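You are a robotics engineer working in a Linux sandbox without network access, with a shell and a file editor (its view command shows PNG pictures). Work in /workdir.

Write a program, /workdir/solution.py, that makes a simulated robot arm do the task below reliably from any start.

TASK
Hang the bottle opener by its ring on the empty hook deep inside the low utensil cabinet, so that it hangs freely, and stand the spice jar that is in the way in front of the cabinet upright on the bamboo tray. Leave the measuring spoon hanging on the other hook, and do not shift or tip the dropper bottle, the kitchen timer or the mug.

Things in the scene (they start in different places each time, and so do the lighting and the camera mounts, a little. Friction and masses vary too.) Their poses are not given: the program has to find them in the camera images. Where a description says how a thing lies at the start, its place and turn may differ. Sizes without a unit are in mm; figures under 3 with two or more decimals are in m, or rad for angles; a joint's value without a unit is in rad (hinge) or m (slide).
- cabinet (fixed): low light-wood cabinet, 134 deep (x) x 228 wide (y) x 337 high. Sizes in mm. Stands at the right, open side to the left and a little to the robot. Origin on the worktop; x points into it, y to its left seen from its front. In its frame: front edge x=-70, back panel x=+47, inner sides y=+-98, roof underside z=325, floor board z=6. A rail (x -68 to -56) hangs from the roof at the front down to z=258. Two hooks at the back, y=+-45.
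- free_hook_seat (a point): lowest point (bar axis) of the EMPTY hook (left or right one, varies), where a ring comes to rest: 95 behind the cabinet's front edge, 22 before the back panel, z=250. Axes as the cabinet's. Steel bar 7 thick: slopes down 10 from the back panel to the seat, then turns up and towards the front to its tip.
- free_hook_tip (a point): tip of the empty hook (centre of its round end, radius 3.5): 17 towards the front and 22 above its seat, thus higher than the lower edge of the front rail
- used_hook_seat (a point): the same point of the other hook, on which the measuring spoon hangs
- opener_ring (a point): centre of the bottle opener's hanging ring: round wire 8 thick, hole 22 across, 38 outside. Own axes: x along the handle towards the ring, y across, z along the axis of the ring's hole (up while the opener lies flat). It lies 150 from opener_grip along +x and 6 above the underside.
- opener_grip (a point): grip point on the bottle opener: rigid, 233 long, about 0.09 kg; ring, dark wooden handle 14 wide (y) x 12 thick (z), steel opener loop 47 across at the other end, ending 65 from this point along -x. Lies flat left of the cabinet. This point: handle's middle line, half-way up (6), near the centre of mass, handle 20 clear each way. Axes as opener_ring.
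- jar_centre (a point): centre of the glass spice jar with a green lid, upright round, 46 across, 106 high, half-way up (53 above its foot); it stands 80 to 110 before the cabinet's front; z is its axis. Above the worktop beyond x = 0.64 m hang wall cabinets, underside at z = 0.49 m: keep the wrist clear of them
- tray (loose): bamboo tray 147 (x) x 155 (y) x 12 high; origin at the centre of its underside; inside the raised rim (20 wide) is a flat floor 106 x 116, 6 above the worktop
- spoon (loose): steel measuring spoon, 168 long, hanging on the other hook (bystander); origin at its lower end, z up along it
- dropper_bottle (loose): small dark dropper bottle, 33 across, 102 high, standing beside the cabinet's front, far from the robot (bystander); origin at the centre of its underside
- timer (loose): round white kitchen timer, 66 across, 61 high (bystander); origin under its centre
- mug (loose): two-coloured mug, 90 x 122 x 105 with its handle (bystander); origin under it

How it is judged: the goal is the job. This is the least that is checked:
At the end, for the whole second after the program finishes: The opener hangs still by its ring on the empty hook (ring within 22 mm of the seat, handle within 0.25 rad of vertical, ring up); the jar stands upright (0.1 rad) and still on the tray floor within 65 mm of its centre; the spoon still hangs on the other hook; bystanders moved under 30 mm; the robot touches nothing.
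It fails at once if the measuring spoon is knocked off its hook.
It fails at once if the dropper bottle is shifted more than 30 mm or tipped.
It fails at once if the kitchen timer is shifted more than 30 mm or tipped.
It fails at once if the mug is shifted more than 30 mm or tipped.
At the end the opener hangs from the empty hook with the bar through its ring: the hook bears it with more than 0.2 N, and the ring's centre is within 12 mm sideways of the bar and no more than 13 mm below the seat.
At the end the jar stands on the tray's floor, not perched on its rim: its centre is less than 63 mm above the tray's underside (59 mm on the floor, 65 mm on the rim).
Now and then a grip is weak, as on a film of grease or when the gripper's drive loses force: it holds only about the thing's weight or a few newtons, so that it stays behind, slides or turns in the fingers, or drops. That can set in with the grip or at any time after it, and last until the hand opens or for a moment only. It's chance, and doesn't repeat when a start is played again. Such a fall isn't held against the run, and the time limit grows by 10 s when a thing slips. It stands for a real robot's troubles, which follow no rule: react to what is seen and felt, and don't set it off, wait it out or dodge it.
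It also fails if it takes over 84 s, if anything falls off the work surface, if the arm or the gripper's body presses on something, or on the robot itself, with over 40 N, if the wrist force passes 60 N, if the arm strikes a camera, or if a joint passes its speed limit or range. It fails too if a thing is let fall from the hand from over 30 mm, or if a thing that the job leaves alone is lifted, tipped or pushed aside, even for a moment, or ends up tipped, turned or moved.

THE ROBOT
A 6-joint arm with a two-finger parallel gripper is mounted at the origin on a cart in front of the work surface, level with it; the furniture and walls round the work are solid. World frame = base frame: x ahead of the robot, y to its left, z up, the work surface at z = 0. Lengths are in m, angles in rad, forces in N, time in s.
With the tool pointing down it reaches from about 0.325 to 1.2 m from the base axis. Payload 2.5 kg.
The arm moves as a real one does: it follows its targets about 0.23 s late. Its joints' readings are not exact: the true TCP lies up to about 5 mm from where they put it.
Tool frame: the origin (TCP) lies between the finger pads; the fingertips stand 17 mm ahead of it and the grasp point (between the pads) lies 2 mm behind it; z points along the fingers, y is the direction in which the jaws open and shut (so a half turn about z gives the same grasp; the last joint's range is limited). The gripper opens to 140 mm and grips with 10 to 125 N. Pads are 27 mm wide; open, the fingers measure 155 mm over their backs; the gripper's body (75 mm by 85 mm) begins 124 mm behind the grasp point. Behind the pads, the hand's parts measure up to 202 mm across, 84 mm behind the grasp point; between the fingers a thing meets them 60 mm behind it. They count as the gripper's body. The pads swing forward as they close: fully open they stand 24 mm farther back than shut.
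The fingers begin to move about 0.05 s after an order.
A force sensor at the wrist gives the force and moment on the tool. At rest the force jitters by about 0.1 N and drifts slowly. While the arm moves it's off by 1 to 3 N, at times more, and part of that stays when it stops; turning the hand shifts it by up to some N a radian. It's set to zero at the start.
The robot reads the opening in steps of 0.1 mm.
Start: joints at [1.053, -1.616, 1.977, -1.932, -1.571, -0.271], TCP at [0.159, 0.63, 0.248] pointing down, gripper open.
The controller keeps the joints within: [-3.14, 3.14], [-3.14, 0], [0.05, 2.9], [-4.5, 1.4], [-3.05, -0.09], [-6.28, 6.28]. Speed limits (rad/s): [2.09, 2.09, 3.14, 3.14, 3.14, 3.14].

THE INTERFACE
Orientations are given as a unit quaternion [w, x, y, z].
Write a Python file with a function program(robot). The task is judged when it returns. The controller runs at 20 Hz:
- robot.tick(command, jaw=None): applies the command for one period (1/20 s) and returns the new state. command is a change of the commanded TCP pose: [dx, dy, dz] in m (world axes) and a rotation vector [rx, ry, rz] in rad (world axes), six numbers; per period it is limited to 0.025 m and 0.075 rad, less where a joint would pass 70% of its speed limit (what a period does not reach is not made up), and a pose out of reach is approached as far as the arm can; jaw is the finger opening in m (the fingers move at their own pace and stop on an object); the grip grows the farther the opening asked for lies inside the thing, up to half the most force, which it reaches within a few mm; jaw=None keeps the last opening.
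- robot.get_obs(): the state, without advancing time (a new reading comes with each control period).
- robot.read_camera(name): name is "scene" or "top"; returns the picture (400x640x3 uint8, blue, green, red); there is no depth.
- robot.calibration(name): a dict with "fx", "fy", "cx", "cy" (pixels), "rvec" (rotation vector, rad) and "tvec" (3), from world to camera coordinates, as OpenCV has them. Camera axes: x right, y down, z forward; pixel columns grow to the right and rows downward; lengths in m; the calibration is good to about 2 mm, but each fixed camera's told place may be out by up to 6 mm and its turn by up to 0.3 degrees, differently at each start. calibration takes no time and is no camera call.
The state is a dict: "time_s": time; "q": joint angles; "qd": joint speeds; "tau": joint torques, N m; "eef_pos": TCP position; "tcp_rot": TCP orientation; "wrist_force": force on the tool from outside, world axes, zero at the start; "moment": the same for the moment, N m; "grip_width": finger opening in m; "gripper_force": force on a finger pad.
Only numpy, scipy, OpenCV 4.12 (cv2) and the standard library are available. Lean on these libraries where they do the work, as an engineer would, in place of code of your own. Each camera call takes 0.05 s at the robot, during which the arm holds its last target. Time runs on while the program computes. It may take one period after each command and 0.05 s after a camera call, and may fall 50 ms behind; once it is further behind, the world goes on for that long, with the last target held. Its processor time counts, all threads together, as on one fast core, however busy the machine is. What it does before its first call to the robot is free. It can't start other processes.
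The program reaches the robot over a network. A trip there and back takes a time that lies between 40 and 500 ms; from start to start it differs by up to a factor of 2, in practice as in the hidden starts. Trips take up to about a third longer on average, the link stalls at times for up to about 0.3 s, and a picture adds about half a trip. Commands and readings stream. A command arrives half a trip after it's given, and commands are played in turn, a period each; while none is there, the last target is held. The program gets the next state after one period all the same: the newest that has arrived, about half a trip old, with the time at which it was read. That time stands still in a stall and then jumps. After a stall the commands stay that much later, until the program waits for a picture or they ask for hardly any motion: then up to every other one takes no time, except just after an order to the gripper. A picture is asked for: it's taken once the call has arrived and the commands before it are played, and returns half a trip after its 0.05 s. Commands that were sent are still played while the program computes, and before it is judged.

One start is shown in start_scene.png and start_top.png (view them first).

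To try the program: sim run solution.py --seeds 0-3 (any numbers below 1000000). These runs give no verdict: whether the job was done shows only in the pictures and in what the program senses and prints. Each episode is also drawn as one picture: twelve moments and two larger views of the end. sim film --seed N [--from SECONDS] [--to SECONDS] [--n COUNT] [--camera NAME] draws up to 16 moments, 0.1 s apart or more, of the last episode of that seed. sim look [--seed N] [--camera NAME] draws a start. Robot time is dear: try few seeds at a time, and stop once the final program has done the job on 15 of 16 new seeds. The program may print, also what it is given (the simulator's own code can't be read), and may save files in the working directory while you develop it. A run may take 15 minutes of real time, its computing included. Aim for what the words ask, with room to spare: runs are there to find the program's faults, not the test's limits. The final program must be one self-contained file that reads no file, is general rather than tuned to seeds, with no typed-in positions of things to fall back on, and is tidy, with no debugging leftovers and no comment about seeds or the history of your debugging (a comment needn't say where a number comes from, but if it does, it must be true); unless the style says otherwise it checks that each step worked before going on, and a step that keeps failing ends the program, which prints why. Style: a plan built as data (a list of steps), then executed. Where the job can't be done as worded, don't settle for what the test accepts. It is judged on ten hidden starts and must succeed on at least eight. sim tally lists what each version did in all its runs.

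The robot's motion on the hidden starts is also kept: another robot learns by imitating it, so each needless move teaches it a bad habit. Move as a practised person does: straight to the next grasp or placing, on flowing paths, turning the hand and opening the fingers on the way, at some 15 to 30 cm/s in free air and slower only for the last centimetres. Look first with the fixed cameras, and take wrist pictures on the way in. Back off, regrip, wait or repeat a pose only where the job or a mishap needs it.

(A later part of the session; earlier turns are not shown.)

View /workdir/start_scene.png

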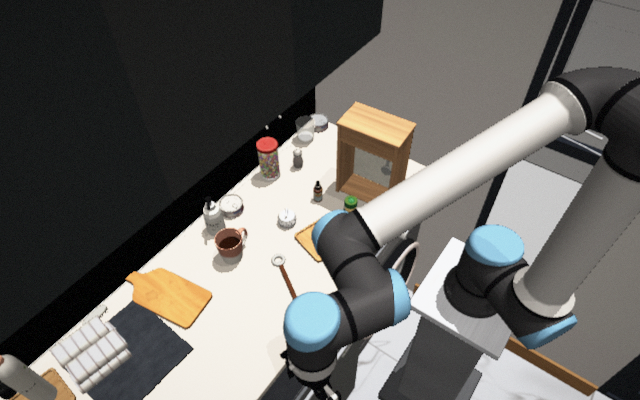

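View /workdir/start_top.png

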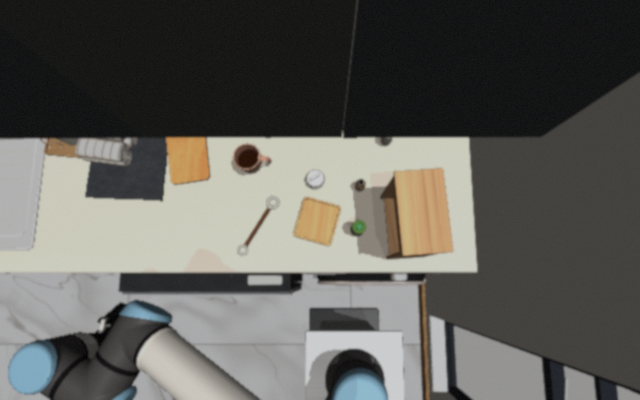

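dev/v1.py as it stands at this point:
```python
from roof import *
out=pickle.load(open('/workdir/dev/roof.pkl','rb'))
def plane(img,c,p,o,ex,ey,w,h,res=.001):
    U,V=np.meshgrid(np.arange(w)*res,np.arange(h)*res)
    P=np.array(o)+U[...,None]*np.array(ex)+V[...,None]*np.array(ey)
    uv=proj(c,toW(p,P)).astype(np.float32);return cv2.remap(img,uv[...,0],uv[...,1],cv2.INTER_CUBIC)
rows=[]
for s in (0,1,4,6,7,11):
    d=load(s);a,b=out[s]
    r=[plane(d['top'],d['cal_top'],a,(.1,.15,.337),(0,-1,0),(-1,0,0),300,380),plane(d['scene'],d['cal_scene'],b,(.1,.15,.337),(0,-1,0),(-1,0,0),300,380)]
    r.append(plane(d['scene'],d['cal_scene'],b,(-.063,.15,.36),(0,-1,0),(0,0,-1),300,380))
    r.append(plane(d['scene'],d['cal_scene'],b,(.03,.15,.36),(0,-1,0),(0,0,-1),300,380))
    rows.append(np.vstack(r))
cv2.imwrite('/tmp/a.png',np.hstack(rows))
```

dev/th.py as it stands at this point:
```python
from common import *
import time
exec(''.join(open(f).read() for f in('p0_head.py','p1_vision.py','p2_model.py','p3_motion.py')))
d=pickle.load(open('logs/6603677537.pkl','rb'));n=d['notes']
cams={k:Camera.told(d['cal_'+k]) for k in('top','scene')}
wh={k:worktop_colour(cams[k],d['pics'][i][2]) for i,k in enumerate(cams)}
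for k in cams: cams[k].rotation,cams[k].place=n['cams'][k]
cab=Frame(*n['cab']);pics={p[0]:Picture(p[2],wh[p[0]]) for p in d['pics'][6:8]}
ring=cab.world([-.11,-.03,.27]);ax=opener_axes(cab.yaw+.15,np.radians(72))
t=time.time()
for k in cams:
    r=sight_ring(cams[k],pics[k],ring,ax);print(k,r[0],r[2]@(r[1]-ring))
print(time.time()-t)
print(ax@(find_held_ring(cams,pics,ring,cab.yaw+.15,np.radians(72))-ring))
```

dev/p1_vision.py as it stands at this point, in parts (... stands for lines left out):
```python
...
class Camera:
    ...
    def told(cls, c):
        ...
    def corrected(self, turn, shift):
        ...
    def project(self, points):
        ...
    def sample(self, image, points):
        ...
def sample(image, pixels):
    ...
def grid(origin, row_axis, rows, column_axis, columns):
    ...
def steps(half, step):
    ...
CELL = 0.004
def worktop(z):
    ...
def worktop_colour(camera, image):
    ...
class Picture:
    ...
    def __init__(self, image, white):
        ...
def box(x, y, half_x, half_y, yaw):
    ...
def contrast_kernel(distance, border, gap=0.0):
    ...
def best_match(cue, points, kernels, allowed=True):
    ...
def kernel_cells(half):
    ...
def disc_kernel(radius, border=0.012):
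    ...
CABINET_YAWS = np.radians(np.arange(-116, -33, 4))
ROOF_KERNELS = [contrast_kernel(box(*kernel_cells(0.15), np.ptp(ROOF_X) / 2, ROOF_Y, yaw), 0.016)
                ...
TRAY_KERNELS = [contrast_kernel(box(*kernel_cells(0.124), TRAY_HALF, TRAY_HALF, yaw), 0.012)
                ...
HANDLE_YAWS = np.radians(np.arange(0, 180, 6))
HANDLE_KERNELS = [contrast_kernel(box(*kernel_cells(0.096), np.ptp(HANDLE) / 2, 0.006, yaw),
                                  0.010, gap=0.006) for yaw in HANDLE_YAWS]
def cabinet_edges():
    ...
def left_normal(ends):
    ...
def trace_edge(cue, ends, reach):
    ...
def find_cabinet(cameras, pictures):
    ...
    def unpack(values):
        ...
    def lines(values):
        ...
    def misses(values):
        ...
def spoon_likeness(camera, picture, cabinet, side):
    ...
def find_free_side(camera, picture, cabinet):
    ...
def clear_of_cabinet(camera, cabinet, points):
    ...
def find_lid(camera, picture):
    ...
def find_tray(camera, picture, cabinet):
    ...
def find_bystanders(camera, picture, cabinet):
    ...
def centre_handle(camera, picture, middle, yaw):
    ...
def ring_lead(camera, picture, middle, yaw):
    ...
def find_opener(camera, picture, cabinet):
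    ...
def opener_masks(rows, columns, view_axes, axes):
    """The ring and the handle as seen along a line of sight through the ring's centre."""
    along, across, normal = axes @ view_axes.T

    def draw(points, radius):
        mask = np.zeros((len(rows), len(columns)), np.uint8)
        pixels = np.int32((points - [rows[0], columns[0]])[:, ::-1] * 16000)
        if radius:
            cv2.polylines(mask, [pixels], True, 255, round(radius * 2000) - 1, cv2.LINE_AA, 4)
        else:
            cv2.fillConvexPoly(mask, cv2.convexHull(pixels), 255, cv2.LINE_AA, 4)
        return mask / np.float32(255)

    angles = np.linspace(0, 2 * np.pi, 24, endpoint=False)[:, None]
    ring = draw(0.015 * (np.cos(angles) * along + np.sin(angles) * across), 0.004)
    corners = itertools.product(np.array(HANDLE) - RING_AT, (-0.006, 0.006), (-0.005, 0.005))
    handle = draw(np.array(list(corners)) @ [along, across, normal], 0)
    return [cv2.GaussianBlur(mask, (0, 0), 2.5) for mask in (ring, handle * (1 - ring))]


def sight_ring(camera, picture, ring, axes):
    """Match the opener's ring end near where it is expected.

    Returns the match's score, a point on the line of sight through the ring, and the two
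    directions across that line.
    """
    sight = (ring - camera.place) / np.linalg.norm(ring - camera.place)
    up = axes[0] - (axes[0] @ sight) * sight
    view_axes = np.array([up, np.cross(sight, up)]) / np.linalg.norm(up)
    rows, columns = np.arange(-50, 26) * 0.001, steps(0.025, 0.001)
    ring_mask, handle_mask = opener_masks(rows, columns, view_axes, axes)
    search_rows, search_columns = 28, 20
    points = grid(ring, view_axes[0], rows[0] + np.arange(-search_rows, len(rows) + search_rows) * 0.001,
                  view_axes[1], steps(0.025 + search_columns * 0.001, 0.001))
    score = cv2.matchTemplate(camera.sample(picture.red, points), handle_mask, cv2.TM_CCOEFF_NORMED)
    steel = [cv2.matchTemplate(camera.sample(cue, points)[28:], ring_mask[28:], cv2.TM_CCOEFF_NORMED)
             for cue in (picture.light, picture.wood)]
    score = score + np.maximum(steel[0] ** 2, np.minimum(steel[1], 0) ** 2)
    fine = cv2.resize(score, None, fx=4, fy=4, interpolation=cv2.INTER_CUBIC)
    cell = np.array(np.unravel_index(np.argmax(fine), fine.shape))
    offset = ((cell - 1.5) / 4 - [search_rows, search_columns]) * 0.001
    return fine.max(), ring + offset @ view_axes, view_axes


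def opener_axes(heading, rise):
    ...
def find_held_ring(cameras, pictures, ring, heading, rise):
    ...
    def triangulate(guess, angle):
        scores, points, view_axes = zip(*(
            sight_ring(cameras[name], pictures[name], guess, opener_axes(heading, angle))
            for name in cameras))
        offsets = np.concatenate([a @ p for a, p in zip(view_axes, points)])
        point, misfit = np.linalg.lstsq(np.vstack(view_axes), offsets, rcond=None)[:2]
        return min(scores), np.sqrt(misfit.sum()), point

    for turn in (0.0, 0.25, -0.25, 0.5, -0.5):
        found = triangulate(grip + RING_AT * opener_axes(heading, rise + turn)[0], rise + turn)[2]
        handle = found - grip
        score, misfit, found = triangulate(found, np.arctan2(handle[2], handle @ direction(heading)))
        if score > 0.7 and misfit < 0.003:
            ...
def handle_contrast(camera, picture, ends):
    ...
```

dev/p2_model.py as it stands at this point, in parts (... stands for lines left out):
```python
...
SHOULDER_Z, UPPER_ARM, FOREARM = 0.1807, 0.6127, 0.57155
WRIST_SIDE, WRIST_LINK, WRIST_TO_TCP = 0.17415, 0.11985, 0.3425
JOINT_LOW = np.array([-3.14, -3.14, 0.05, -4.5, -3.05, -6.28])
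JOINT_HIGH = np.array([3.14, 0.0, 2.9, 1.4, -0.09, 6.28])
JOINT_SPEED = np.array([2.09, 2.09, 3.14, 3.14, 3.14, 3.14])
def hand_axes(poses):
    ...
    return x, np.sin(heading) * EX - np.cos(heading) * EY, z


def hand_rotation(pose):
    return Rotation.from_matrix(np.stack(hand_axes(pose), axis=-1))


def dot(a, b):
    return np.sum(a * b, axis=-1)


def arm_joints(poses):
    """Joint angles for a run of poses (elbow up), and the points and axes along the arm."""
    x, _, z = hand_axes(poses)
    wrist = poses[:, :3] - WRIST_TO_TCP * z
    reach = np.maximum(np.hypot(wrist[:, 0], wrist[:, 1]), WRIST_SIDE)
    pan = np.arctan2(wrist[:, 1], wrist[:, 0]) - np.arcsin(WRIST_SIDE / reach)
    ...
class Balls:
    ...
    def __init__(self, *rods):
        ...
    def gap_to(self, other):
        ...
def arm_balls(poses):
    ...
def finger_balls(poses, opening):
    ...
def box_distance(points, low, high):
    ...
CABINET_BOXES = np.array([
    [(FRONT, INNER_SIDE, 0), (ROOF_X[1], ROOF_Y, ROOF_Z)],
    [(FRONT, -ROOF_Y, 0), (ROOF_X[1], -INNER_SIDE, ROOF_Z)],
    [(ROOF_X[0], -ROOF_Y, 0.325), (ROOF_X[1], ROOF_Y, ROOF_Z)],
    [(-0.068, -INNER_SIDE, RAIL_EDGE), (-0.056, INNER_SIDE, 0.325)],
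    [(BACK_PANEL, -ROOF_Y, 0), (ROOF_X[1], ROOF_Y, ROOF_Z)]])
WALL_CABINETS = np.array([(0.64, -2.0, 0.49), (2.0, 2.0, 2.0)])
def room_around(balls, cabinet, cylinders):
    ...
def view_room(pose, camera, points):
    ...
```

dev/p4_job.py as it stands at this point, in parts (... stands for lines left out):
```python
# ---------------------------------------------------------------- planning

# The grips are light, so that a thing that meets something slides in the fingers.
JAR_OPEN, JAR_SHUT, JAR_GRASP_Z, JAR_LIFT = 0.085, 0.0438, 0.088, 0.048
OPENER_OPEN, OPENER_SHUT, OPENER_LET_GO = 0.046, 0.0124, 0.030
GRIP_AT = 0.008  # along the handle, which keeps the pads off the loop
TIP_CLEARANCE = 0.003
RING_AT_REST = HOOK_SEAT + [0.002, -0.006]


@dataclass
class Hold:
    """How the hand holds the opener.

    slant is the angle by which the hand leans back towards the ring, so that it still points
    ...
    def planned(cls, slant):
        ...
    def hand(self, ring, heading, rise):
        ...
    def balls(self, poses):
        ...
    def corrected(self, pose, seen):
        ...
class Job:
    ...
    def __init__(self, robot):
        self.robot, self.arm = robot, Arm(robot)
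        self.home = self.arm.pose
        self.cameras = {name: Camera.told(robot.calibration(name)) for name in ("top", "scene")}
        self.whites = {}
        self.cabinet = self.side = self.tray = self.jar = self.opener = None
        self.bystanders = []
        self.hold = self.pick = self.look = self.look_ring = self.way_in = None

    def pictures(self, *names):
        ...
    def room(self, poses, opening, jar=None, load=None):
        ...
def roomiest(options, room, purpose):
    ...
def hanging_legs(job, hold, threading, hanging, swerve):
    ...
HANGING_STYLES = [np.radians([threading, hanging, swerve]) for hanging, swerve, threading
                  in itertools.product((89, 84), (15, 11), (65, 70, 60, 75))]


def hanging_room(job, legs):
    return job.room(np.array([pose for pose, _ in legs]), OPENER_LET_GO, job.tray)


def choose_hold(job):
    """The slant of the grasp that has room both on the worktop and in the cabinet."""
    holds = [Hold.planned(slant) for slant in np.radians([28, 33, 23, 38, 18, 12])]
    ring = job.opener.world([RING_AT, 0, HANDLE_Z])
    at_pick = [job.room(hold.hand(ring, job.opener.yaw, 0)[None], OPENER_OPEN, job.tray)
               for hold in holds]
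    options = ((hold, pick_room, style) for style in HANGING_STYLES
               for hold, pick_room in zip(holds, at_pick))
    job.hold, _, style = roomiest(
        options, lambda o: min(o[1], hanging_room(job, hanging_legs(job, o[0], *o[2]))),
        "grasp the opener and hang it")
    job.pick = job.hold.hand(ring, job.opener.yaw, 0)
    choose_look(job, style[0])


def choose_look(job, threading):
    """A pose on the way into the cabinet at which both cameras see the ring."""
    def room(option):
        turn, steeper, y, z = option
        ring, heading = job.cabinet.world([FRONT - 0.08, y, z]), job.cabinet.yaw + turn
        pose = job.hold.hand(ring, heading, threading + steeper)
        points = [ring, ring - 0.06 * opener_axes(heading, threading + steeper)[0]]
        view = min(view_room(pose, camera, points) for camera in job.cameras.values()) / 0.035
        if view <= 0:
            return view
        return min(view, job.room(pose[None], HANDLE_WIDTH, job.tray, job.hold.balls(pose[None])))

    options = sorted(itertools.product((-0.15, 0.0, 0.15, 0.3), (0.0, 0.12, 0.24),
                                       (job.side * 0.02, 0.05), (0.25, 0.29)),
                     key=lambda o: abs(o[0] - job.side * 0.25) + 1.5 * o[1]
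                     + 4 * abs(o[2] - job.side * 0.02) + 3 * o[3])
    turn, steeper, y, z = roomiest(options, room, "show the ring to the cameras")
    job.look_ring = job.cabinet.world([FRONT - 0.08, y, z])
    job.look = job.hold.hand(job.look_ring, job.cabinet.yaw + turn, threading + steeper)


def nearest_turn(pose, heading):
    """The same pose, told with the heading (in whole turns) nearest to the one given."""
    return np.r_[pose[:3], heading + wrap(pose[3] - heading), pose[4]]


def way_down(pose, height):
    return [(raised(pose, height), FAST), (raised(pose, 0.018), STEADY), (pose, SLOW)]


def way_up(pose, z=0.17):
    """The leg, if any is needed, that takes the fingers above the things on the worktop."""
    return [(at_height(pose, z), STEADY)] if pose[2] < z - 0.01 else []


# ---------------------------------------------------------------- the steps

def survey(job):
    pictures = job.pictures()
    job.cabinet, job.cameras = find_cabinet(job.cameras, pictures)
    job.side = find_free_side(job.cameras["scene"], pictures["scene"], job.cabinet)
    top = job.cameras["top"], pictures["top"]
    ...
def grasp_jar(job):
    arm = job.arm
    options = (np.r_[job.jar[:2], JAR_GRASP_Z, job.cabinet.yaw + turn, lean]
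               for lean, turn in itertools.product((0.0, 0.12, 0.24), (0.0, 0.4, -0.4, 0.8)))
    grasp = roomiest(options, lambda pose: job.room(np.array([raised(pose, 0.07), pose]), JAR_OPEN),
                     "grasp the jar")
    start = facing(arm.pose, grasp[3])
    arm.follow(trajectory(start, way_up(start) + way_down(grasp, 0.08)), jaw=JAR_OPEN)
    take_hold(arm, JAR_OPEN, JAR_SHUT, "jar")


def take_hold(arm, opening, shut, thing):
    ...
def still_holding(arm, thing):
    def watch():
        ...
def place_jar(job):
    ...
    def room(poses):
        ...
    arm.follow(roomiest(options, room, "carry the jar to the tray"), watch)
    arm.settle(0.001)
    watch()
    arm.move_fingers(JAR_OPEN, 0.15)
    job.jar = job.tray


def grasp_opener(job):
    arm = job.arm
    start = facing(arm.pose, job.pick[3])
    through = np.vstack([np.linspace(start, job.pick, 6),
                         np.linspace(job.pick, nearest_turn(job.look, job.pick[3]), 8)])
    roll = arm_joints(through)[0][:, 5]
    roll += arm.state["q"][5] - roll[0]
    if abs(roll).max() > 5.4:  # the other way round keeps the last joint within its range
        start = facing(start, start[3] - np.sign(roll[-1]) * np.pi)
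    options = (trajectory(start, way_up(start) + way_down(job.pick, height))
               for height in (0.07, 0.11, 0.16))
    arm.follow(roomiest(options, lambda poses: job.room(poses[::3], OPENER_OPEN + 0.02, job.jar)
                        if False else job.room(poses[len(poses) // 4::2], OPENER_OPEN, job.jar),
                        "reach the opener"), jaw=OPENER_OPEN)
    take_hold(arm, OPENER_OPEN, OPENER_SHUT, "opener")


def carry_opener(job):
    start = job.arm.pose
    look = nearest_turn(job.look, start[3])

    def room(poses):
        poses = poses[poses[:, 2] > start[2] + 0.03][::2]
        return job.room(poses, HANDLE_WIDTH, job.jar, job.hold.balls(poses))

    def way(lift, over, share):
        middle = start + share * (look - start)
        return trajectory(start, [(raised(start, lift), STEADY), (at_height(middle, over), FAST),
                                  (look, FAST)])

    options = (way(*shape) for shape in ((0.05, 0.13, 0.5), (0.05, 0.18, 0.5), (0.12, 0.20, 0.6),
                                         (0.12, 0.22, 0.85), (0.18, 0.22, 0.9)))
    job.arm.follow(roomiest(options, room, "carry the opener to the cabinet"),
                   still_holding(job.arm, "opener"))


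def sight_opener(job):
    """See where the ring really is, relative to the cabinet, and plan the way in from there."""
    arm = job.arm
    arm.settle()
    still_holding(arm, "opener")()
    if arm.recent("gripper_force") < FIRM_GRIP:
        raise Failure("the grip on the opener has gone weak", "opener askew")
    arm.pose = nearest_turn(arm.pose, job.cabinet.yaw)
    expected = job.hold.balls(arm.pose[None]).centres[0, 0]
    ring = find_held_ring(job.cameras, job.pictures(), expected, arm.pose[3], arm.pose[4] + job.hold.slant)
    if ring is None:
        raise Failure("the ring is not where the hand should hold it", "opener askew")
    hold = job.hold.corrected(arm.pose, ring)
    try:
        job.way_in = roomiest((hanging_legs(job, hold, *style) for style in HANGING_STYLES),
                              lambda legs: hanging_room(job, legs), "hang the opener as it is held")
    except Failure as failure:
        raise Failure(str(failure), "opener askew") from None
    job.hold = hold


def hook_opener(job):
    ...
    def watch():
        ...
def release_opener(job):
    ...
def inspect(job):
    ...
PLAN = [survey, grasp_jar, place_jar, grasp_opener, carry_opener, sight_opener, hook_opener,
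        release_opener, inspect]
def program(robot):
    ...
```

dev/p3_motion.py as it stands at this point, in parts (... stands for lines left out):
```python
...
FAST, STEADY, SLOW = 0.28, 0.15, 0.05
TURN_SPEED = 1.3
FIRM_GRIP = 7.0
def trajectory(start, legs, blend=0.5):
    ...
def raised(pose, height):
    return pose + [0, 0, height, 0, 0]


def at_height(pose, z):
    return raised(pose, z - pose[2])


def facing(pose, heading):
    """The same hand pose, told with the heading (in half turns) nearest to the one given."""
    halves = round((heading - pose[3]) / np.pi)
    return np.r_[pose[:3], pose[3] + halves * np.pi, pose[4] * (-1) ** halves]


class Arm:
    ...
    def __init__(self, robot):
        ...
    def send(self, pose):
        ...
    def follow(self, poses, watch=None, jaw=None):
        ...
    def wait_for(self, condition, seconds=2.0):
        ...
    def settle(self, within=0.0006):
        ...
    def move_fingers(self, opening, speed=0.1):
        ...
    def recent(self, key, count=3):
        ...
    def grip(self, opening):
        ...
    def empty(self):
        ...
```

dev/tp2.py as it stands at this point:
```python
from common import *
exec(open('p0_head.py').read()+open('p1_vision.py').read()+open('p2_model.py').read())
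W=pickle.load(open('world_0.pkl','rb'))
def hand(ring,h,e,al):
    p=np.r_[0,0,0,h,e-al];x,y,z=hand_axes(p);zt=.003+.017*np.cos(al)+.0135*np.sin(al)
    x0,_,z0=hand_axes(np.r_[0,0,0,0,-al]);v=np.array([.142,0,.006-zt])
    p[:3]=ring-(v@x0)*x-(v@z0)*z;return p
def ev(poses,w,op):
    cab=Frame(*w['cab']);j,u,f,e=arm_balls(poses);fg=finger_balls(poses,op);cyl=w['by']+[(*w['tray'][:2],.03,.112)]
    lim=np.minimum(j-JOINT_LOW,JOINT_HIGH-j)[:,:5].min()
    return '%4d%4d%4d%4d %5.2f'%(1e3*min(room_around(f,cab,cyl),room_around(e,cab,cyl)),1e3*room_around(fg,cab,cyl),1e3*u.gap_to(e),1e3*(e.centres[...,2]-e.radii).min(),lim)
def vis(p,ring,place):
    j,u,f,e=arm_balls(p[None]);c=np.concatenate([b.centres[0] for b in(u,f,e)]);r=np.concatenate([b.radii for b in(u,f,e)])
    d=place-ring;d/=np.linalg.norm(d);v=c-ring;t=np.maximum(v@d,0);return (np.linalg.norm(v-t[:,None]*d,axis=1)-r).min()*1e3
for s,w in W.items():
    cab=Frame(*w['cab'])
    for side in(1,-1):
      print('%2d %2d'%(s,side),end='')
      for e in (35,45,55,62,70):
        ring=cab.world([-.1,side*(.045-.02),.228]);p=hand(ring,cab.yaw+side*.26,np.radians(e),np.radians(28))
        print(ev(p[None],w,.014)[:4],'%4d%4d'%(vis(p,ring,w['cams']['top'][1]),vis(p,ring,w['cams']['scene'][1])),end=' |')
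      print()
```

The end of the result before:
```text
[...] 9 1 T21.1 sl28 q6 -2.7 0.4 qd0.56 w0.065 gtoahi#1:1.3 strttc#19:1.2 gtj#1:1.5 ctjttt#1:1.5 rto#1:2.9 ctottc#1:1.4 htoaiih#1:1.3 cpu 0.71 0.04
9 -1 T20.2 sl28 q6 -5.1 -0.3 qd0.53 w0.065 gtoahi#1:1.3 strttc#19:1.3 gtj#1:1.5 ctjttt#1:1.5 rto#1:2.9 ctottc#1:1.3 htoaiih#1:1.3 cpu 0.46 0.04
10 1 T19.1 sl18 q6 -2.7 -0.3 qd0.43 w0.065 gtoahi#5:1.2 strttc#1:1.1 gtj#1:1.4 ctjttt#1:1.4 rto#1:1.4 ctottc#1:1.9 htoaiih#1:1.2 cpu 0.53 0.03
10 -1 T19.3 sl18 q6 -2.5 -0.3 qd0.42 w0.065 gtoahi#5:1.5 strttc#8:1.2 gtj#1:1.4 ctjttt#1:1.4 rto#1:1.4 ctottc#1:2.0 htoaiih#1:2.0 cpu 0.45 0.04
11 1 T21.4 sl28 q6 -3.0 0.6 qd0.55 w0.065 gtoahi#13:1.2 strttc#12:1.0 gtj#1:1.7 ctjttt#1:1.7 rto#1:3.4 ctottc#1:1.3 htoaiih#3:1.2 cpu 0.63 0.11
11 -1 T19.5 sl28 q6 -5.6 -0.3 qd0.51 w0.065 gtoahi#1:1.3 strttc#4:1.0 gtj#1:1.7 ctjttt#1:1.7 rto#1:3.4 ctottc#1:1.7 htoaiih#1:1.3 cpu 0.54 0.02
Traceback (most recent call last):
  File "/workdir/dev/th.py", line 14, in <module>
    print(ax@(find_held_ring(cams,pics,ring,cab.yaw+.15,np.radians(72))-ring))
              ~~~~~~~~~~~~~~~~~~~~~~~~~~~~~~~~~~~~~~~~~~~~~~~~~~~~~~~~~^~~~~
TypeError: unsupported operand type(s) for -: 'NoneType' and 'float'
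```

```bash
cd /workdir/dev; cat >> th.py <<'E'
E
sed -i '$d' th.py; cat >> th.py <<'E'
rows=[]
for k in cams:
    c=cams[k];sight=(ring-c.place)/np.linalg.norm(ring-c.place);up=ax[0]-(ax[0]@sight)*sight;va=np.array([up,np.cross(sight,up)])/np.linalg.norm(up)
    R,C=np.arange(-80,50)*.001,steps(.045,.001);P=grid(ring,va[0],R,va[1],C);m=opener_masks(R,C,va,ax);p=pics[k]
    g=lambda a:cv2.cvtColor(np.uint8(np.clip(a,0,1)*255),cv2.COLOR_GRAY2BGR)
    rows.append(np.hstack([np.uint8(np.clip(c.sample(p.colour,P)*200,0,255)),g(c.sample(p.red,P)*3+.1),g(c.sample(p.wood,P)*1.5+.2),g(m[0]),g(m[1])]))
cv2.imwrite('/tmp/a.png',cv2.resize(np.vstack(rows),None,fx=3,fy=3))
E
python3 th.py
```

View /tmp/a.png

```text
top 0.7796086 [-0.0284 -0.0014]
scene 1.5735576 [0.0016 0.0001]
0.018532514572143555
```

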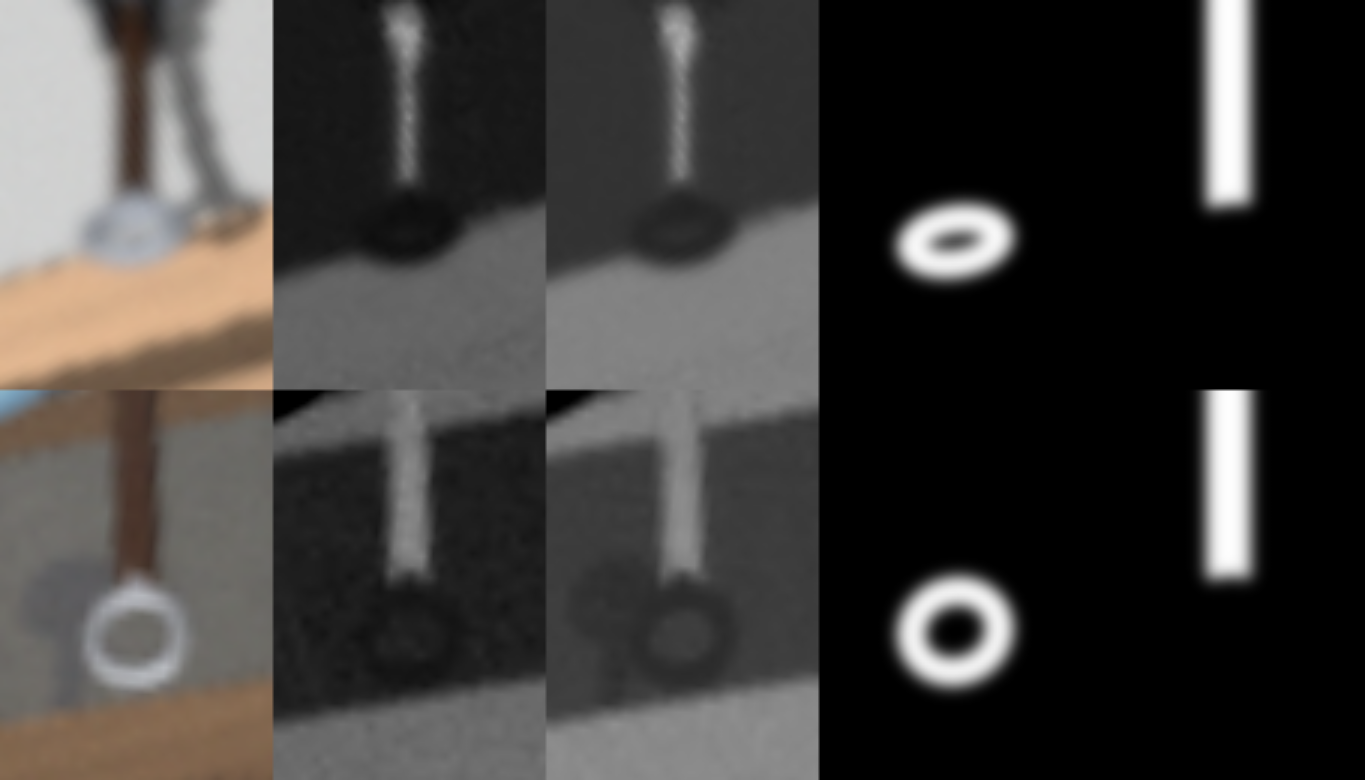

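```bash
cd /workdir/dev; python3 - <<'E'
s=open('p1_vision.py').read()
a=s.index("    rows, columns = np.arange(-50, 26)");b=s.index("    fine = cv2.resize(score")
s=s[:a]+'''    rows, columns = np.arange(-45, 27) * 0.001, steps(0.026, 0.001)
    ring_mask, handle_mask = opener_masks(rows, columns, view_axes, axes)
    support = cv2.GaussianBlur(cv2.dilate(ring_mask + handle_mask, np.ones((9, 9))), (0, 0), 2)
    search = np.array([28, 20])
    points = grid(ring, view_axes[0], rows[0] + np.arange(-search[0], len(rows) + search[0]) * 0.001,
                  view_axes[1], steps(columns[-1] + search[1] * 0.001, 0.001))

    def respond(image, kernel):
        return cv2.matchTemplate(image, np.float32(kernel), cv2.TM_CCORR)

    # The share of the colour close round the shape that a ring and a handle of any one colour
    # each explain, beyond a smooth background.
    root = np.sqrt(support)
    terms = [*np.meshgrid(rows, columns, indexing="ij"), np.ones_like(root), ring_mask, handle_mask]
    basis = np.linalg.qr(np.stack([(term * root).ravel() for term in terms], axis=1))[0]
    colour = camera.sample(picture.colour, points)
    parts = [sum(respond(channel, term.reshape(root.shape) * root) ** 2 for channel in cv2.split(colour))
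             for term in basis.T]
    score = sum(parts[3:]) / (respond(dot(colour, colour), support) - sum(parts[:3]) + 0.5)
    beside = support * (1 - handle_mask) * (rows < 0)[:, None]
    browner = respond(camera.sample(picture.red, points),
                      handle_mask / handle_mask.sum() - beside / beside.sum())
    score *= np.clip(browner / 0.02, 0, 1)
'''+s[b:]
s=s.replace("[search_rows, search_columns]","search").replace("cv2.GaussianBlur(mask, (0, 0), 2.5)","cv2.GaussianBlur(mask, (0, 0), 2.7)").replace("score > 0.7 and","score > 0.35 and")
open('p1_vision.py','w').write(s)
s=open('p2_model.py').read()
d='''def dot(a, b):
    return np.sum(a * b, axis=-1)


'''
s=s.replace(d,'');open('p2_model.py','w').write(s)
s=open('p0_head.py').read();s=s.replace("def wrap(",d+"def wrap(");open('p0_head.py','w').write(s)
s=open('p4_job.py').read()
a=s.index("    def way(lift, over, share)");b=s.index('    job.arm.follow(roomiest(options, room, "carry the opener')
s=s[:a]+'''    def way(goal, height, moved, turned):
        middle = start + np.repeat([moved, turned], [3, 2]) * (goal - start)
        return trajectory(start, [(raised(start, max(height - 0.12, 0.05)), STEADY),
                                  (at_height(middle, height), FAST), (goal, FAST)])

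    goals = [look]
    if abs(look[3] - start[3]) > 2.2:
        goals.append(look - [0, 0, 0, np.sign(look[3] - start[3]) * 2 * np.pi, 0])
    options = (way(goal, height, *shares) for height, shares, goal in itertools.product(
        (0.14, 0.20, 0.25), ((0.5, 0.5), (0.4, 0.8), (0.85, 0.9), (0.1, 0.9)), goals))
'''+s[b:]
s=s.replace('''job.room(poses[::3], OPENER_OPEN + 0.02, job.jar)
                        if False else ''','')
open('p4_job.py','w').write(s)
E
python3 th.py; OMP_NUM_THREADS=1 python3 fake.py 0 12 | cut -d' ' -f1-9,11,15-
```

```text
top 0.8181825 [-0.0051 -0.0009]
scene 0.80603695 [0.0021 0.0004]
0.03498506546020508
0 1 T19.2 sl28 q6 -2.6 -0.3 qd0.39 w0.059 strttc#9:1.0 ctottc#1:1.8 htoaiih#1:1.3 cpu 0.48 0.03
0 -1 T19.2 sl28 q6 -2.2 -0.3 qd0.39 w0.058 strttc#18:1.0 ctottc#1:2.0 htoaiih#1:1.3 cpu 0.56 0.04
1 1 T19.7 sl28 q6 -2.6 0.7 qd0.55 w0.065 strttc#21:1.3 ctottc#24:0.6 htoaiih#1:1.3 cpu 0.57 0.13
1 -1 T19.5 sl28 q6 -2.6 1.2 qd0.55 w0.065 strttc#10:1.4 ctottc#24:0.5 htoaiih#1:1.3 cpu 0.47 0.16
2 1 T20.3 sl28 q6 -2.3 0.9 qd0.47 w0.065 strttc#19:1.3 ctottc#24:0.8 htoaiih#1:1.3 cpu 0.46 0.12
2 -1 T20.6 sl28 q6 -2.3 1.5 qd0.54 w0.065 strttc#19:1.2 ctottc#24:0.8 htoaiih#1:1.3 cpu 0.47 0.14
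3 1 T19.7 sl28 q6 -2.9 -0.3 qd0.44 w0.065 strttc#21:1.2 ctottc#12:0.7 htoaiih#1:1.3 cpu 0.43 0.05
FAIL there is no clear way to carry the to
3 -1 T9.8 sl28 q6 -2.6 -0.3 qd0.36 w0.031 strttc#10:1.4 ctottc#12:-0.3 cpu 0.54 0.00
4 1 T20.5 sl28 q6 -2.7 -0.2 qd0.57 w0.065 strttc#19:1.2 ctottc#12:0.1 htoaiih#1:1.3 cpu 0.43 0.08
4 -1 T20.3 sl28 q6 -2.3 -0.2 qd0.51 w0.065 strttc#19:1.0 ctottc#12:0.1 htoaiih#1:1.3 cpu 0.42 0.07
5 1 T18.3 sl18 q6 -2.2 -0.3 qd0.36 w0.059 strttc#19:1.3 ctottc#11:1.5 htoaiih#9:1.1 cpu 0.56 0.05
5 -1 T18.8 sl18 q6 -1.8 -0.3 qd0.44 w0.064 strttc#38:1.2 ctottc#11:1.6 htoaiih#1:1.1 cpu 0.58 0.06
6 1 T20.0 sl28 q6 -3.0 -0.3 qd0.53 w0.065 strttc#12:1.0 ctottc#1:1.3 htoaiih#1:1.3 cpu 0.52 0.03
6 -1 T19.5 sl28 q6 -2.6 -0.3 qd0.54 w0.065 strttc#10:1.3 ctottc#1:2.2 htoaiih#1:1.3 cpu 0.45 0.03
7 1 T18.8 sl12 q6 -2.1 -0.3 qd0.42 w0.065 strttc#48:0.6 ctottc#1:2.6 htoaiih#10:1.0 cpu 0.63 0.05
7 -1 T19.3 sl12 q6 -2.1 -0.3 qd0.42 w0.065 strttc#48:0.6 ctottc#1:2.9 htoaiih#1:1.1 cpu 0.52 0.04
8 1 T19.7 sl28 q6 -3.0 -0.3 qd0.55 w0.065 strttc#31:1.2 ctottc#1:1.2 htoaiih#1:1.2 cpu 0.56 0.04
8 -1 T19.4 sl28 q6 -2.7 -0.3 qd0.51 w0.065 strttc#10:1.3 ctottc#1:1.8 htoaiih#1:1.3 cpu 0.43 0.02
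9 1 T21.1 sl28 q6 -2.7 0.4 qd0.56 w0.065 strttc#19:1.2 ctottc#1:1.3 htoaiih#1:1.3 cpu 0.47 0.03
9 -1 T20.2 sl28 q6 -5.1 -0.3 qd0.53 w0.065 strttc#19:1.3 ctottc#1:1.3 htoaiih#1:1.3 cpu 0.44 0.04
10 1 T19.1 sl18 q6 -2.7 -0.3 qd0.43 w0.065 strttc#1:1.1 ctottc#1:1.9 htoaiih#1:1.2 cpu 0.41 0.03
10 -1 T19.3 sl18 q6 -2.5 -0.3 qd0.42 w0.065 strttc#8:1.2 ctottc#1:2.0 htoaiih#1:2.0 cpu 0.43 0.03
11 1 T21.4 sl28 q6 -3.0 0.6 qd0.55 w0.065 strttc#12:1.0 ctottc#1:1.3 htoaiih#3:1.2 cpu 0.51 0.05
11 -1 T19.5 sl28 q6 -5.6 -0.3 qd0.51 w0.065 strttc#4:1.0 ctottc#1:1.7 htoaiih#1:1.3 cpu 0.44 0.03
```

```bash
cd /workdir/dev; sed -n '1,/^find_held_ring/p' fake.py > fake2.py; cat >> fake2.py <<'E'
_r=roomiest;last=[]
def roomiest(options,room,purpose):
    options=list(options);v=[room(o) for o in options];last[:]=[options[np.argmax(v)]];return last[0]
for s,sd in((1,-1),(2,-1),(3,-1),(4,-1)):
    find_free_side=lambda *a:sd
    r=Fake(load(s));job=Job(r);survey(job);job.jar=job.tray;job.arm.pose=job.pick;print(s,'pick',job.pick.round(2),'look',job.look.round(2),'jar',job.cabinet.local(job.jar).round(2))
    carry_opener(job)
    for p in last[0][::5]:
        P=p[None];j,u,f,e=arm_balls(P);th=job.bystanders;jar=[(*job.jar[:2],.025,.112)];b=job.hold.balls(P)
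        print('  ',p.round(2),[int(1e3*x) for x in(room_around(f,job.cabinet,th+jar),room_around(e,job.cabinet,th+jar),u.gap_to(e),room_around(finger_balls(P,.014),job.cabinet,th+jar),room_around(b,job.cabinet,[]),room_around(b,job.cabinet,th),room_around(b,job.cabinet,jar))],np.minimum(j-JOINT_LOW,JOINT_HIGH-j)[0,:5].round(2))
E
python3 fake2.py
```

```text
1 pick [ 0.52  0.3   0.02  1.31 -0.31] look [ 0.49 -0.05  0.15 -1.13  1.15] jar [-0.31  0.09  0.  ]
Traceback (most recent call last):
  File "/workdir/dev/fake2.py", line 24, in <module>
    carry_opener(job)
    ~~~~~~~~~~~~^^^^^
  File "<string>", line 971, in carry_opener
  File "<string>", line 656, in follow
  File "<string>", line 912, in watch
Failure: the opener has slipped from the fingers
```

```bash
cd /workdir/dev; wc -l p[0-4]*.py; sed -i 's/^    options=list(options);v=/    if "carry" not in purpose: return _r(options,room,purpose)\n    options=list(options);v=/; s/^    carry_opener(job)/    job.arm.follow=lambda *a:0;carry_opener(job)/' fake2.py; python3 fake2.py
```

```text
   77 p0_head.py
  396 p1_vision.py
  117 p2_model.py
  100 p3_motion.py
  354 p4_job.py
 1044 total
1 pick [ 0.52  0.3   0.02  1.31 -0.49] look [ 0.43 -0.06  0.11 -1.28  0.89] jar [-0.31  0.09  0.  ]
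   [ 0.52  0.3   0.02  1.31 -0.49] [129, 105, 369, 91, 364, 140, 120] [2.7  1.27 0.86 2.48 1.11]
   [ 0.52  0.3   0.04  1.31 -0.49] [118, 91, 371, 96, 364, 140, 120] [2.7  1.29 0.87 2.51 1.11]
   [ 0.52  0.3   0.08  1.31 -0.49] [96, 61, 378, 108, 364, 140, 120] [2.7  1.33 0.89 2.58 1.11]
   [ 0.52  0.3   0.11  1.31 -0.49] [81, 37, 385, 123, 364, 140, 120] [2.7  1.37 0.92 2.65 1.11]
   [ 0.52  0.3   0.15  1.28 -0.47] [77, 20, 390, 143, 345, 136, 116] [2.72 1.42 0.94 2.71 1.13]
   [ 0.51  0.26  0.17  1.05 -0.35] [93, 13, 381, 152, 299, 113, 94] [2.83 1.52 0.9  2.71 1.25]
   [ 0.5   0.22  0.2   0.76 -0.19] [138, 35, 358, 124, 254, 118, 73] [2.97 1.49 0.81 2.66 1.37]
   [ 0.49  0.18  0.22  0.47 -0.04] [204, 83, 329, 110, 211, 162, 63] [3.11 1.34 0.72 2.58 1.46]
   [0.48 0.14 0.24 0.18 0.11] [279, 134, 295, 115, 171, 171, 64] [3.05 1.19 0.62 2.49 1.45]
   [ 0.47  0.1   0.24 -0.1   0.26] [281, 177, 247, 112, 159, 159, 53] [2.97 1.06 0.5  2.35 1.46]
   [ 0.46  0.06  0.21 -0.39  0.41] [275, 204, 184, 84, 130, 130, 23] [2.95 1.01 0.36 2.12 1.4 ]
   [ 0.45  0.02  0.18 -0.68  0.57] [273, 168, 133, 63, 98, 98, 23] [3.01 1.06 0.26 1.86 1.19]
   [ 0.44 -0.02  0.15 -0.96  0.72] [268, 128, 106, 74, 76, 76, 64] [3.11 1.25 0.2  1.64 0.92]
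   [ 0.43 -0.05  0.12 -1.22  0.85] [249, 86, 111, 66, 65, 65, 65] [3.1  1.46 0.21 1.58 0.68]
   [ 0.43 -0.06  0.11 -1.28  0.89] [235, 76, 116, 64, 63, 63, 63] [3.1  1.51 0.22 1.59 0.63]
2 pick [ 0.56  0.04  0.02  1.78 -0.49] look [ 0.48 -0.06  0.11 -1.38  0.89] jar [-0.57  0.03  0.  ]
   [ 0.56  0.04  0.02  1.78 -0.49] [209, 100, 253, 40, 142, 73, 105] [3.1  1.42 0.52 1.88 1.  ]
   [ 0.56  0.04  0.04  1.78 -0.49] [209, 112, 257, 47, 142, 73, 105] [3.1  1.45 0.53 1.92 1.  ]
   [ 0.56  0.04  0.07  1.72 -0.46] [203, 84, 271, 63, 141, 75, 108] [3.11 1.51 0.56 2.04 1.02]
   [ 0.55  0.03  0.08  1.46 -0.35] [170, 42, 293, 75, 143, 72, 131] [3.09 1.54 0.62 2.21 1.13]
   [ 0.55  0.02  0.09  1.16 -0.22] [147, 21, 299, 89, 150, 61, 150] [2.99 1.56 0.63 2.3  1.27]
   [ 0.54  0.01  0.1   0.86 -0.09] [125, 31, 290, 104, 159, 57, 159] [2.89 1.51 0.61 2.31 1.4 ]
   [0.53 0.   0.1  0.57 0.04] [115, 69, 264, 119, 166, 72, 166] [2.79 1.43 0.54 2.26 1.45]
   [ 0.53 -0.01  0.11  0.27  0.17] [131, 116, 227, 109, 170, 96, 170] [2.72 1.35 0.45 2.15 1.37]
   [ 0.52 -0.02  0.12 -0.03  0.3 ] [165, 126, 182, 112, 124, 110, 124] [2.68 1.27 0.36 1.99 1.36]
   [ 0.51 -0.03  0.12 -0.33  0.43] [198, 144, 143, 129, 89, 89, 89] [2.71 1.22 0.28 1.8  1.44]
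   [ 0.5  -0.03  0.13 -0.63  0.56] [216, 166, 123, 148, 71, 71, 71] [2.84 1.26 0.23 1.61 1.31]
   [ 0.5  -0.04  0.14 -0.92  0.69] [222, 189, 132, 152, 61, 61, 61] [3.01 1.37 0.25 1.53 1.01]
   [ 0.49 -0.06  0.13 -1.21  0.81] [227, 200, 159, 139, 60, 60, 60] [3.13 1.51 0.31 1.62 0.73]
   [ 0.48 -0.06  0.12 -1.38  0.88] [228, 179, 179, 131, 63, 63, 63] [3.09 1.55 0.35 1.75 0.61]
3 pick [ 0.49  0.33  0.02  5.46 -0.49] look [ 0.45 -0.11  0.11 -1.36  0.89] jar [-0.36  0.02  0.  ]
   [ 0.49  0.33  0.02  5.46 -0.49] [149, 90, 315, 106, 385, 108, 182] [3.08 1.4  0.68 2.43 1.11]
   [ 0.49  0.33  0.04  5.46 -0.49] [139, 75, 319, 112, 385, 108, 182] [3.08 1.42 0.69 2.47 1.11]
   [ 0.49  0.33  0.08  5.46 -0.49] [120, 40, 329, 128, 385, 108, 182] [3.08 1.47 0.72 2.54 1.11]
   [ 0.49  0.33  0.11  5.46 -0.49] [107, 7, 340, 145, 379, 113, 182] [3.08 1.52 0.75 2.62 1.11]
   [ 0.49  0.32  0.15  5.44 -0.45] [115, -4, 346, 165, 338, 124, 176] [3.08 1.56 0.77 2.67 1.13]
   [ 0.48  0.28  0.18  5.35 -0.21] [175, 61, 329, 183, 279, 154, 158] [3.04 1.43 0.72 2.56 1.3 ]
   [0.48 0.24 0.21 5.23 0.1 ] [225, 125, 315, 163, 223, 214, 155] [2.95 1.34 0.68 2.47 1.39]
   [0.47 0.19 0.23 5.11 0.4 ] [247, 155, 310, 145, 184, 184, 116] [2.85 1.33 0.67 2.46 1.08]
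   [0.47 0.14 0.24 5.03 0.62] [256, 170, 298, 124, 178, 178, 72] [2.81 1.34 0.63 2.47 0.86]
   [0.46 0.07 0.21 5.   0.7 ] [274, 184, 258, 85, 196, 183, 23] [2.89 1.34 0.53 2.33 0.78]
   [0.46 0.01 0.18 4.97 0.76] [271, 138, 214, 62, 149, 149, 17] [2.98 1.36 0.43 2.14 0.72]
   [ 0.45 -0.05  0.14  4.95  0.83] [221, 95, 168, 72, 106, 106, 74] [3.09 1.43 0.33 1.87 0.67]
   [ 0.45 -0.1   0.12  4.93  0.88] [185, 64, 139, 79, 69, 69, 69] [3.1  1.53 0.26 1.61 0.64]
4 pick [ 0.57  0.23  0.02  3.42 -0.49] look [ 0.52 -0.09  0.11 -1.43  0.89] jar [-0.7   0.04  0.  ]
   [ 0.57  0.23  0.02  3.42 -0.49] [265, 142, 166, 102, 403, 40, 153] [3.1  1.46 0.31 1.32 1.37]
   [ 0.57  0.23  0.04  3.42 -0.49] [263, 147, 169, 102, 403, 40, 153] [3.1  1.5  0.32 1.37 1.37]
   [ 0.57  0.23  0.07  3.46 -0.45] [250, 172, 184, 106, 388, 45, 158] [3.13 1.54 0.36 1.56 1.35]
   [ 0.56  0.18  0.09  3.66 -0.26] [214, 119, 233, 111, 320, 70, 184] [3.07 1.48 0.47 1.94 1.34]
   [ 0.55  0.13  0.1   3.89 -0.04] [189, 49, 286, 90, 247, 75, 222] [3.05 1.51 0.6  2.24 1.45]
   [0.55 0.08 0.11 4.13 0.19] [144, 8, 316, 85, 189, 61, 189] [3.08 1.55 0.68 2.4  1.32]
   [0.54 0.03 0.12 4.36 0.41] [135, 7, 321, 99, 142, 70, 142] [3.12 1.56 0.7  2.43 1.09]
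   [ 0.53 -0.02  0.13  4.6   0.64] [168, 51, 297, 125, 104, 100, 104] [3.12 1.56 0.63 2.32 0.85]
   [ 0.52 -0.07  0.13  4.79  0.82] [231, 124, 242, 136, 76, 76, 76] [3.12 1.53 0.49 1.99 0.66]
   [ 0.52 -0.09  0.11  4.85  0.88] [229, 159, 212, 132, 63, 63, 63] [3.14 1.48 0.42 1.76 0.61]
```

```bash
cd /workdir/dev; python3 - <<'E'
s=open('p4_job.py').read()
a=s.index("def choose_hold(job)");b=s.index("def choose_look")
s=s[:a]+'''def choose_hold(job):
    """The slant of the grasp that has room both on the worktop and in the cabinet."""
    holds = [Hold.planned(slant) for slant in np.radians([28, 33, 23, 38, 18, 12])]
    picks = [hold.hand(job.opener.world([RING_AT, 0, HANDLE_Z]), job.opener.yaw, 0) for hold in holds]
    at_pick = [job.room(np.array([pick, raised(pick, 0.05)]), OPENER_OPEN, job.tray) for pick in picks]
    options = ((number, style) for style in HANGING_STYLES for number in range(len(holds)))
    number, style = roomiest(
        options, lambda o: min(at_pick[o[0]], hanging_room(job, hanging_legs(job, holds[o[0]], *o[1]))),
        "grasp the opener and hang it")
    job.hold, job.pick = holds[number], picks[number]
    choose_look(job, style[0])
    choose_carry(job)


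'''+s[b:]
a=s.index("def nearest_turn");b=s.index("def way_down")
nt=s[a:b]
s=s[:a]+'''def detours(start, goal):
    """Via points between two poses, the most direct first.

    They pass over things on the worktop, or keep the wrist from under the wall cabinets by
    drawing the hand in and by timing its turn and its lean differently.
    """
    timings = [(0.5, 0.5, 0.5), (0.5, 0.75, 0.35), (0.4, 0.25, 0.45), (0.4, 0.85, 0.8),
               (0.8, 0.9, 0.7), (0.15, 0.6, 0.4)]
    yield []
    for (rise, draw), timing in itertools.product(
            ((0.04, 0.0), (0.04, 0.07), (0.11, 0.0), (0.11, 0.07), (0.11, 0.13)), timings):
        via = start + np.repeat(timing, [3, 1, 1]) * (goal - start)
        via[0] -= draw
        yield [(at_height(via, max(start[2], goal[2]) + rise), FAST)]


def choose_carry(job):
    """The way from the opener's place on the worktop to the cameras."""
    look = nearest_turn(job.look, job.pick[3])
    goals = [look]
    if abs(look[3] - job.pick[3]) > 2.5:
        goals.append(look - [0, 0, 0, np.sign(look[3] - job.pick[3]) * 2 * np.pi, 0])

    def room(poses):
        poses = poses[poses[:, 2] > job.pick[2] + 0.03][::3]
        return job.room(poses, HANDLE_WIDTH, job.tray, job.hold.balls(poses))

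    def options():
        for lift in (0.055, 0.12):
            lifted = raised(job.pick, lift)
            for vias in zip(*(detours(lifted, goal) for goal in goals)):
                for via, goal in zip(vias, goals):
                    yield trajectory(job.pick, [(lifted, STEADY), *via, (goal, FAST)])

    job.carry = roomiest(options(), room, "carry the opener to the cabinet")


def way_to(job, grasp, opening, jar, purpose):
    """A path for the empty hand: up from among the things, across, and down on to a grasp."""
    start = job.arm.pose
    up = [(at_height(start, CLEAR_Z), STEADY)] if start[2] < CLEAR_Z - 0.01 else []
    options = (trajectory(start, [*up, *via, (raised(grasp, height), FAST),
                                  (raised(grasp, 0.018), STEADY), (grasp, SLOW)])
               for height in (0.07, 0.045, 0.12)
               for via in detours(at_height(start, max(start[2], CLEAR_Z)), raised(grasp, height)))
    return roomiest(options, lambda poses: job.room(poses[10::3], opening, jar), purpose)


'''+s[s.index("# ---------------------------------------------------------------- the steps"):]
s=s.replace("TIP_CLEARANCE = 0.003\n","TIP_CLEARANCE = 0.003\nCLEAR_Z = 0.165  # the fingers pass over everything on the worktop\n")
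s=s.replace('''    start = facing(arm.pose, grasp[3])
    arm.follow(trajectory(start, way_up(start) + way_down(grasp, 0.08)), jaw=JAR_OPEN)
''','''    arm.pose = facing(arm.pose, grasp[3])
    arm.follow(way_to(job, grasp, JAR_OPEN, None, "reach the jar"), jaw=JAR_OPEN)
''')
a=s.index("def grasp_opener");b=s.index("def sight_opener")
s=s[:a]+'''def grasp_opener(job):
    arm = job.arm
    arm.pose = facing(arm.pose, job.pick[3])
    roll = arm_joints(np.vstack([np.linspace(arm.pose, job.pick, 6), job.carry]))[0][:, 5]
    roll += arm.state["q"][5] - roll[0]
    if abs(roll).max() > 5.4:  # turning the other way keeps the last joint within its range
        arm.pose = facing(arm.pose, arm.pose[3] - np.sign(roll[-1]) * np.pi)
    arm.follow(way_to(job, job.pick, OPENER_OPEN, job.jar, "reach the opener"), jaw=OPENER_OPEN)
    take_hold(arm, OPENER_OPEN, OPENER_SHUT, "opener")


def carry_opener(job):
    job.arm.follow(job.carry, still_holding(job.arm, "opener"))


'''+s[b:]
s=s.replace("job.look_ring = job.cabinet","ring = job.cabinet").replace("job.look_ring","ring").replace("self.look_ring","self.carry")
open('p4_job.py','w').write(s)
s=open('p3_motion.py').read();s=s.replace("def facing(",nt+"def facing(");open('p3_motion.py','w').write(s)
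E
sed -n '1,/^_f=/p' fake.py > fake3.py; cat >> fake3.py <<'E'
rng=np.random.default_rng(int(sys.argv[1]));W=pickle.load(open('world_0.pkl','rb'))
def seg(p,a,b):
    t=np.clip((p-a)@(b-a)/((b-a)@(b-a)),0,1);return np.linalg.norm(p-a-t*(b-a))
for n in range(int(sys.argv[2])):
    cab=Frame(rng.uniform(.495,.575),rng.uniform(-.29,-.125),np.radians(rng.uniform(-100,-53)))
    while 1:
        jar=cab.world([FRONT-rng.uniform(.08,.11),rng.uniform(-.045,.02),0]);bot=cab.world([rng.uniform(-.138,-.095),.152,0])
        tray=np.array([rng.uniform(.42,.55),rng.uniform(.05,.55),0]);mid=np.array([rng.uniform(.42,.56),rng.uniform(.1,.42),0]);yaw=rng.uniform(0,6.28)
        a,b=mid-.117*direction(yaw),mid+.117*direction(yaw);mug=np.array([rng.uniform(.68,.72),rng.uniform(.25,.38),0]);tim=np.array([rng.uniform(.62,.68),rng.uniform(.08,.16),0])
        if seg(tray,a,b)>.115 and min(a[0],b[0])>.37 and seg(jar,a,b)>.05 and seg(bot,a,b)>.05 and seg(mug,a,b)>.09 and seg(tim,a,b)>.07 and np.linalg.norm(tray-jar)>.11 and np.linalg.norm(tray-bot)>.11 and np.linalg.norm(tray-tim)>.13 and cab.local(a)[0]<-.16 and cab.local(b)[0]<-.16:break
    r=Fake(load(0));job=Job(r);rep.clear();job.cabinet=cab;job.side=rng.choice([1,-1]);job.jar=jar;job.tray=tray;job.opener=Frame(*(mid-.0565*direction(yaw))[:2],yaw)
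    job.bystanders=[(*bot[:2],.02,.102),(*mug[:2],.049,.105),(mug[0],mug[1]-.066,.02,.105),(*tim[:2],.036,.061)];err=''
    job.pictures=lambda *a:0
    try:
        t=time.process_time();choose_hold(job);t=time.process_time()-t
        for st in PLAN[1:-1]: st(job)
    except Failure as e: err='FAIL '+str(e)
    q=np.array([l[1]['q'] for l in r.log] or [np.zeros(6)]*2);qd=np.array([l[1]['qd'] for l in r.log] or [np.zeros(6)]*2)
    worst=min(float(x.split(':')[1]) for x in rep)
    if err or worst<.9 or t>.5 or abs(q[:,5]).max()>5.8 or (abs(qd[1:])/JOINT_SPEED).max()>.62: print(n,job.side,np.round([cab.x,cab.y,cab.yaw],2),'op',np.round([job.opener.x,job.opener.y,yaw],2),'jar',cab.local(tray)[:2].round(2),'q6 %.1f qd%.2f'%(abs(q[:,5]).max(),(abs(qd[1:])/JOINT_SPEED).max()),[x for x in rep if float(x.split(':')[1])<.9],'t%.2f'%t,err)
E
for k in 1 2 3 4; do OMP_NUM_THREADS=1 python3 fake3.py $k 50 > /tmp/o$k & done; wait; cat /tmp/o[1-4]
```

```text
6 1 [ 0.51 -0.13 -1.74] op [0.56 0.25 1.75] jar [-0.63 -0.16] q6 2.5 qd0.58 ['gtoahi#96:0.8', 'strttc#48:0.7', 'htoaiih#16:0.8'] t0.52 
10 -1 [ 0.56 -0.17 -1.15] op [0.46 0.23 0.16] jar [-0.61  0.14] q6 3.2 qd0.56 ['rto#93:0.8'] t0.06 
24 -1 [ 0.52 -0.13 -1.28] op [0.44 0.13 5.94] jar [-0.47  0.1 ] q6 3.0 qd0.55 [] t0.66 
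26 1 [ 0.55 -0.2  -1.61] op [0.56 0.45 4.52] jar [-0.33 -0.12] q6 2.2 qd0.32 ['strttc#48:0.8'] t0.48 
46 1 [ 0.55 -0.21 -1.09] op [0.49 0.18 0.55] jar [-0.5   0.15] q6 2.6 qd0.55 ['ctottc#62:0.7'] t0.33 
2 1 [ 0.56 -0.16 -1.7 ] op [0.48 0.28 1.21] jar [-0.63 -0.22] q6 2.5 qd0.54 ['strttc#48:0.8'] t0.22 
19 -1 [ 0.57 -0.29 -1.36] op [0.49 0.29 0.48] jar [-0.76  0.03] q6 2.4 qd0.49 ['ctottc#62:0.7'] t0.39 
32 1 [ 0.5  -0.26 -1.73] op [0.5  0.4  6.23] jar [-0.33 -0.07] q6 1.9 qd0.55 ['ctottc#62:0.1', 'rto#93:0.1'] t0.73 
38 1 [ 0.53 -0.2  -1.33] op [0.49 0.2  2.26] jar [-0.67  0.06] q6 5.8 qd0.60 [] t0.15 
44 -1 [ 0.53 -0.15 -1.04] op [0.47 0.17 0.4 ] jar [-0.41  0.24] q6 3.4 qd0.55 ['rto#93:0.1'] t0.48 
1 -1 [ 0.5  -0.17 -1.44] op [0.48 0.33 0.34] jar [-0.7  0.1] q6 2.1 qd0.54 ['ctottc#62:0.8', 'rto#93:0.8'] t0.35 
4 -1 [ 0.51 -0.18 -1.41] op [0.59 0.31 2.33] jar [-0.27 -0.05] q6 2.2 qd0.47 ['ctottc#124:0.2'] t0.82 
15 -1 [ 0.53 -0.14 -1.61] op [0.56 0.28 3.33] jar [-0.28 -0.03] q6 1.8 qd0.52 [] t0.52 
19 -1 [ 0.53 -0.19 -0.95] op [0.46 0.19 0.27] jar [-0.58  0.28] q6 3.3 qd0.56 ['rto#93:0.7'] t0.11 
24 -1 [ 0.5  -0.17 -1.73] op [0.54 0.37 4.79] jar [-0.25 -0.09] q6 1.8 qd0.37 ['strttc#48:0.6'] t0.33 
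44 -1 [ 0.5  -0.23 -1.29] op [0.49 0.28 5.71] jar [-0.73  0.2 ] q6 2.6 qd0.47 ['rto#93:0.7'] t0.11 
46 -1 [ 0.51 -0.14 -1.36] op [0.56 0.11 2.34] jar [-0.66  0.1 ] q6 2.3 qd0.56 [] t0.72 
3 1 [ 0.55 -0.16 -1.71] op [0.54 0.29 2.87] jar [-0.62 -0.15] q6 5.0 qd0.51 [] t0.55 
4 -1 [ 0.57 -0.23 -1.74] op [0.43 0.16 0.69] jar [-0.65 -0.18] q6 2.4 qd0.49 ['strttc#48:0.8'] t0.22 
5 1 [ 0.53 -0.28 -1.74] op [0.47 0.09 1.92] jar [-0.67 -0.12] q6 2.2 qd0.51 ['strttc#48:0.7'] t0.15 
13 -1 [ 0.51 -0.13 -1.74] op [0.49 0.37 0.02] jar [-0.36 -0.09] q6 2.7 qd0.50 ['strttc#48:0.8'] t0.28 
27 1 [ 0.57 -0.24 -1.6 ] op [0.51 0.22 0.94] jar [-0.74 -0.08] q6 2.0 qd0.45 ['ctottc#62:0.5'] t0.37 
39 1 [ 0.53 -0.27 -1.74] op [0.56 0.21 4.67] jar [-0.66 -0.15] q6 2.6 qd0.41 ['strttc#48:0.8'] t0.24 
45 1 [ 0.51 -0.18 -1.59] op [0.45 0.41 4.51] jar [-0.28 -0.02] q6 2.3 qd0.40 [] t0.52 
49 -1 [ 0.55 -0.24 -1.6 ] op [0.42 0.27 1.53] jar [-0.29 -0.06] q6 4.9 qd0.55 ['ctottc#124:0.4'] t1.00
```

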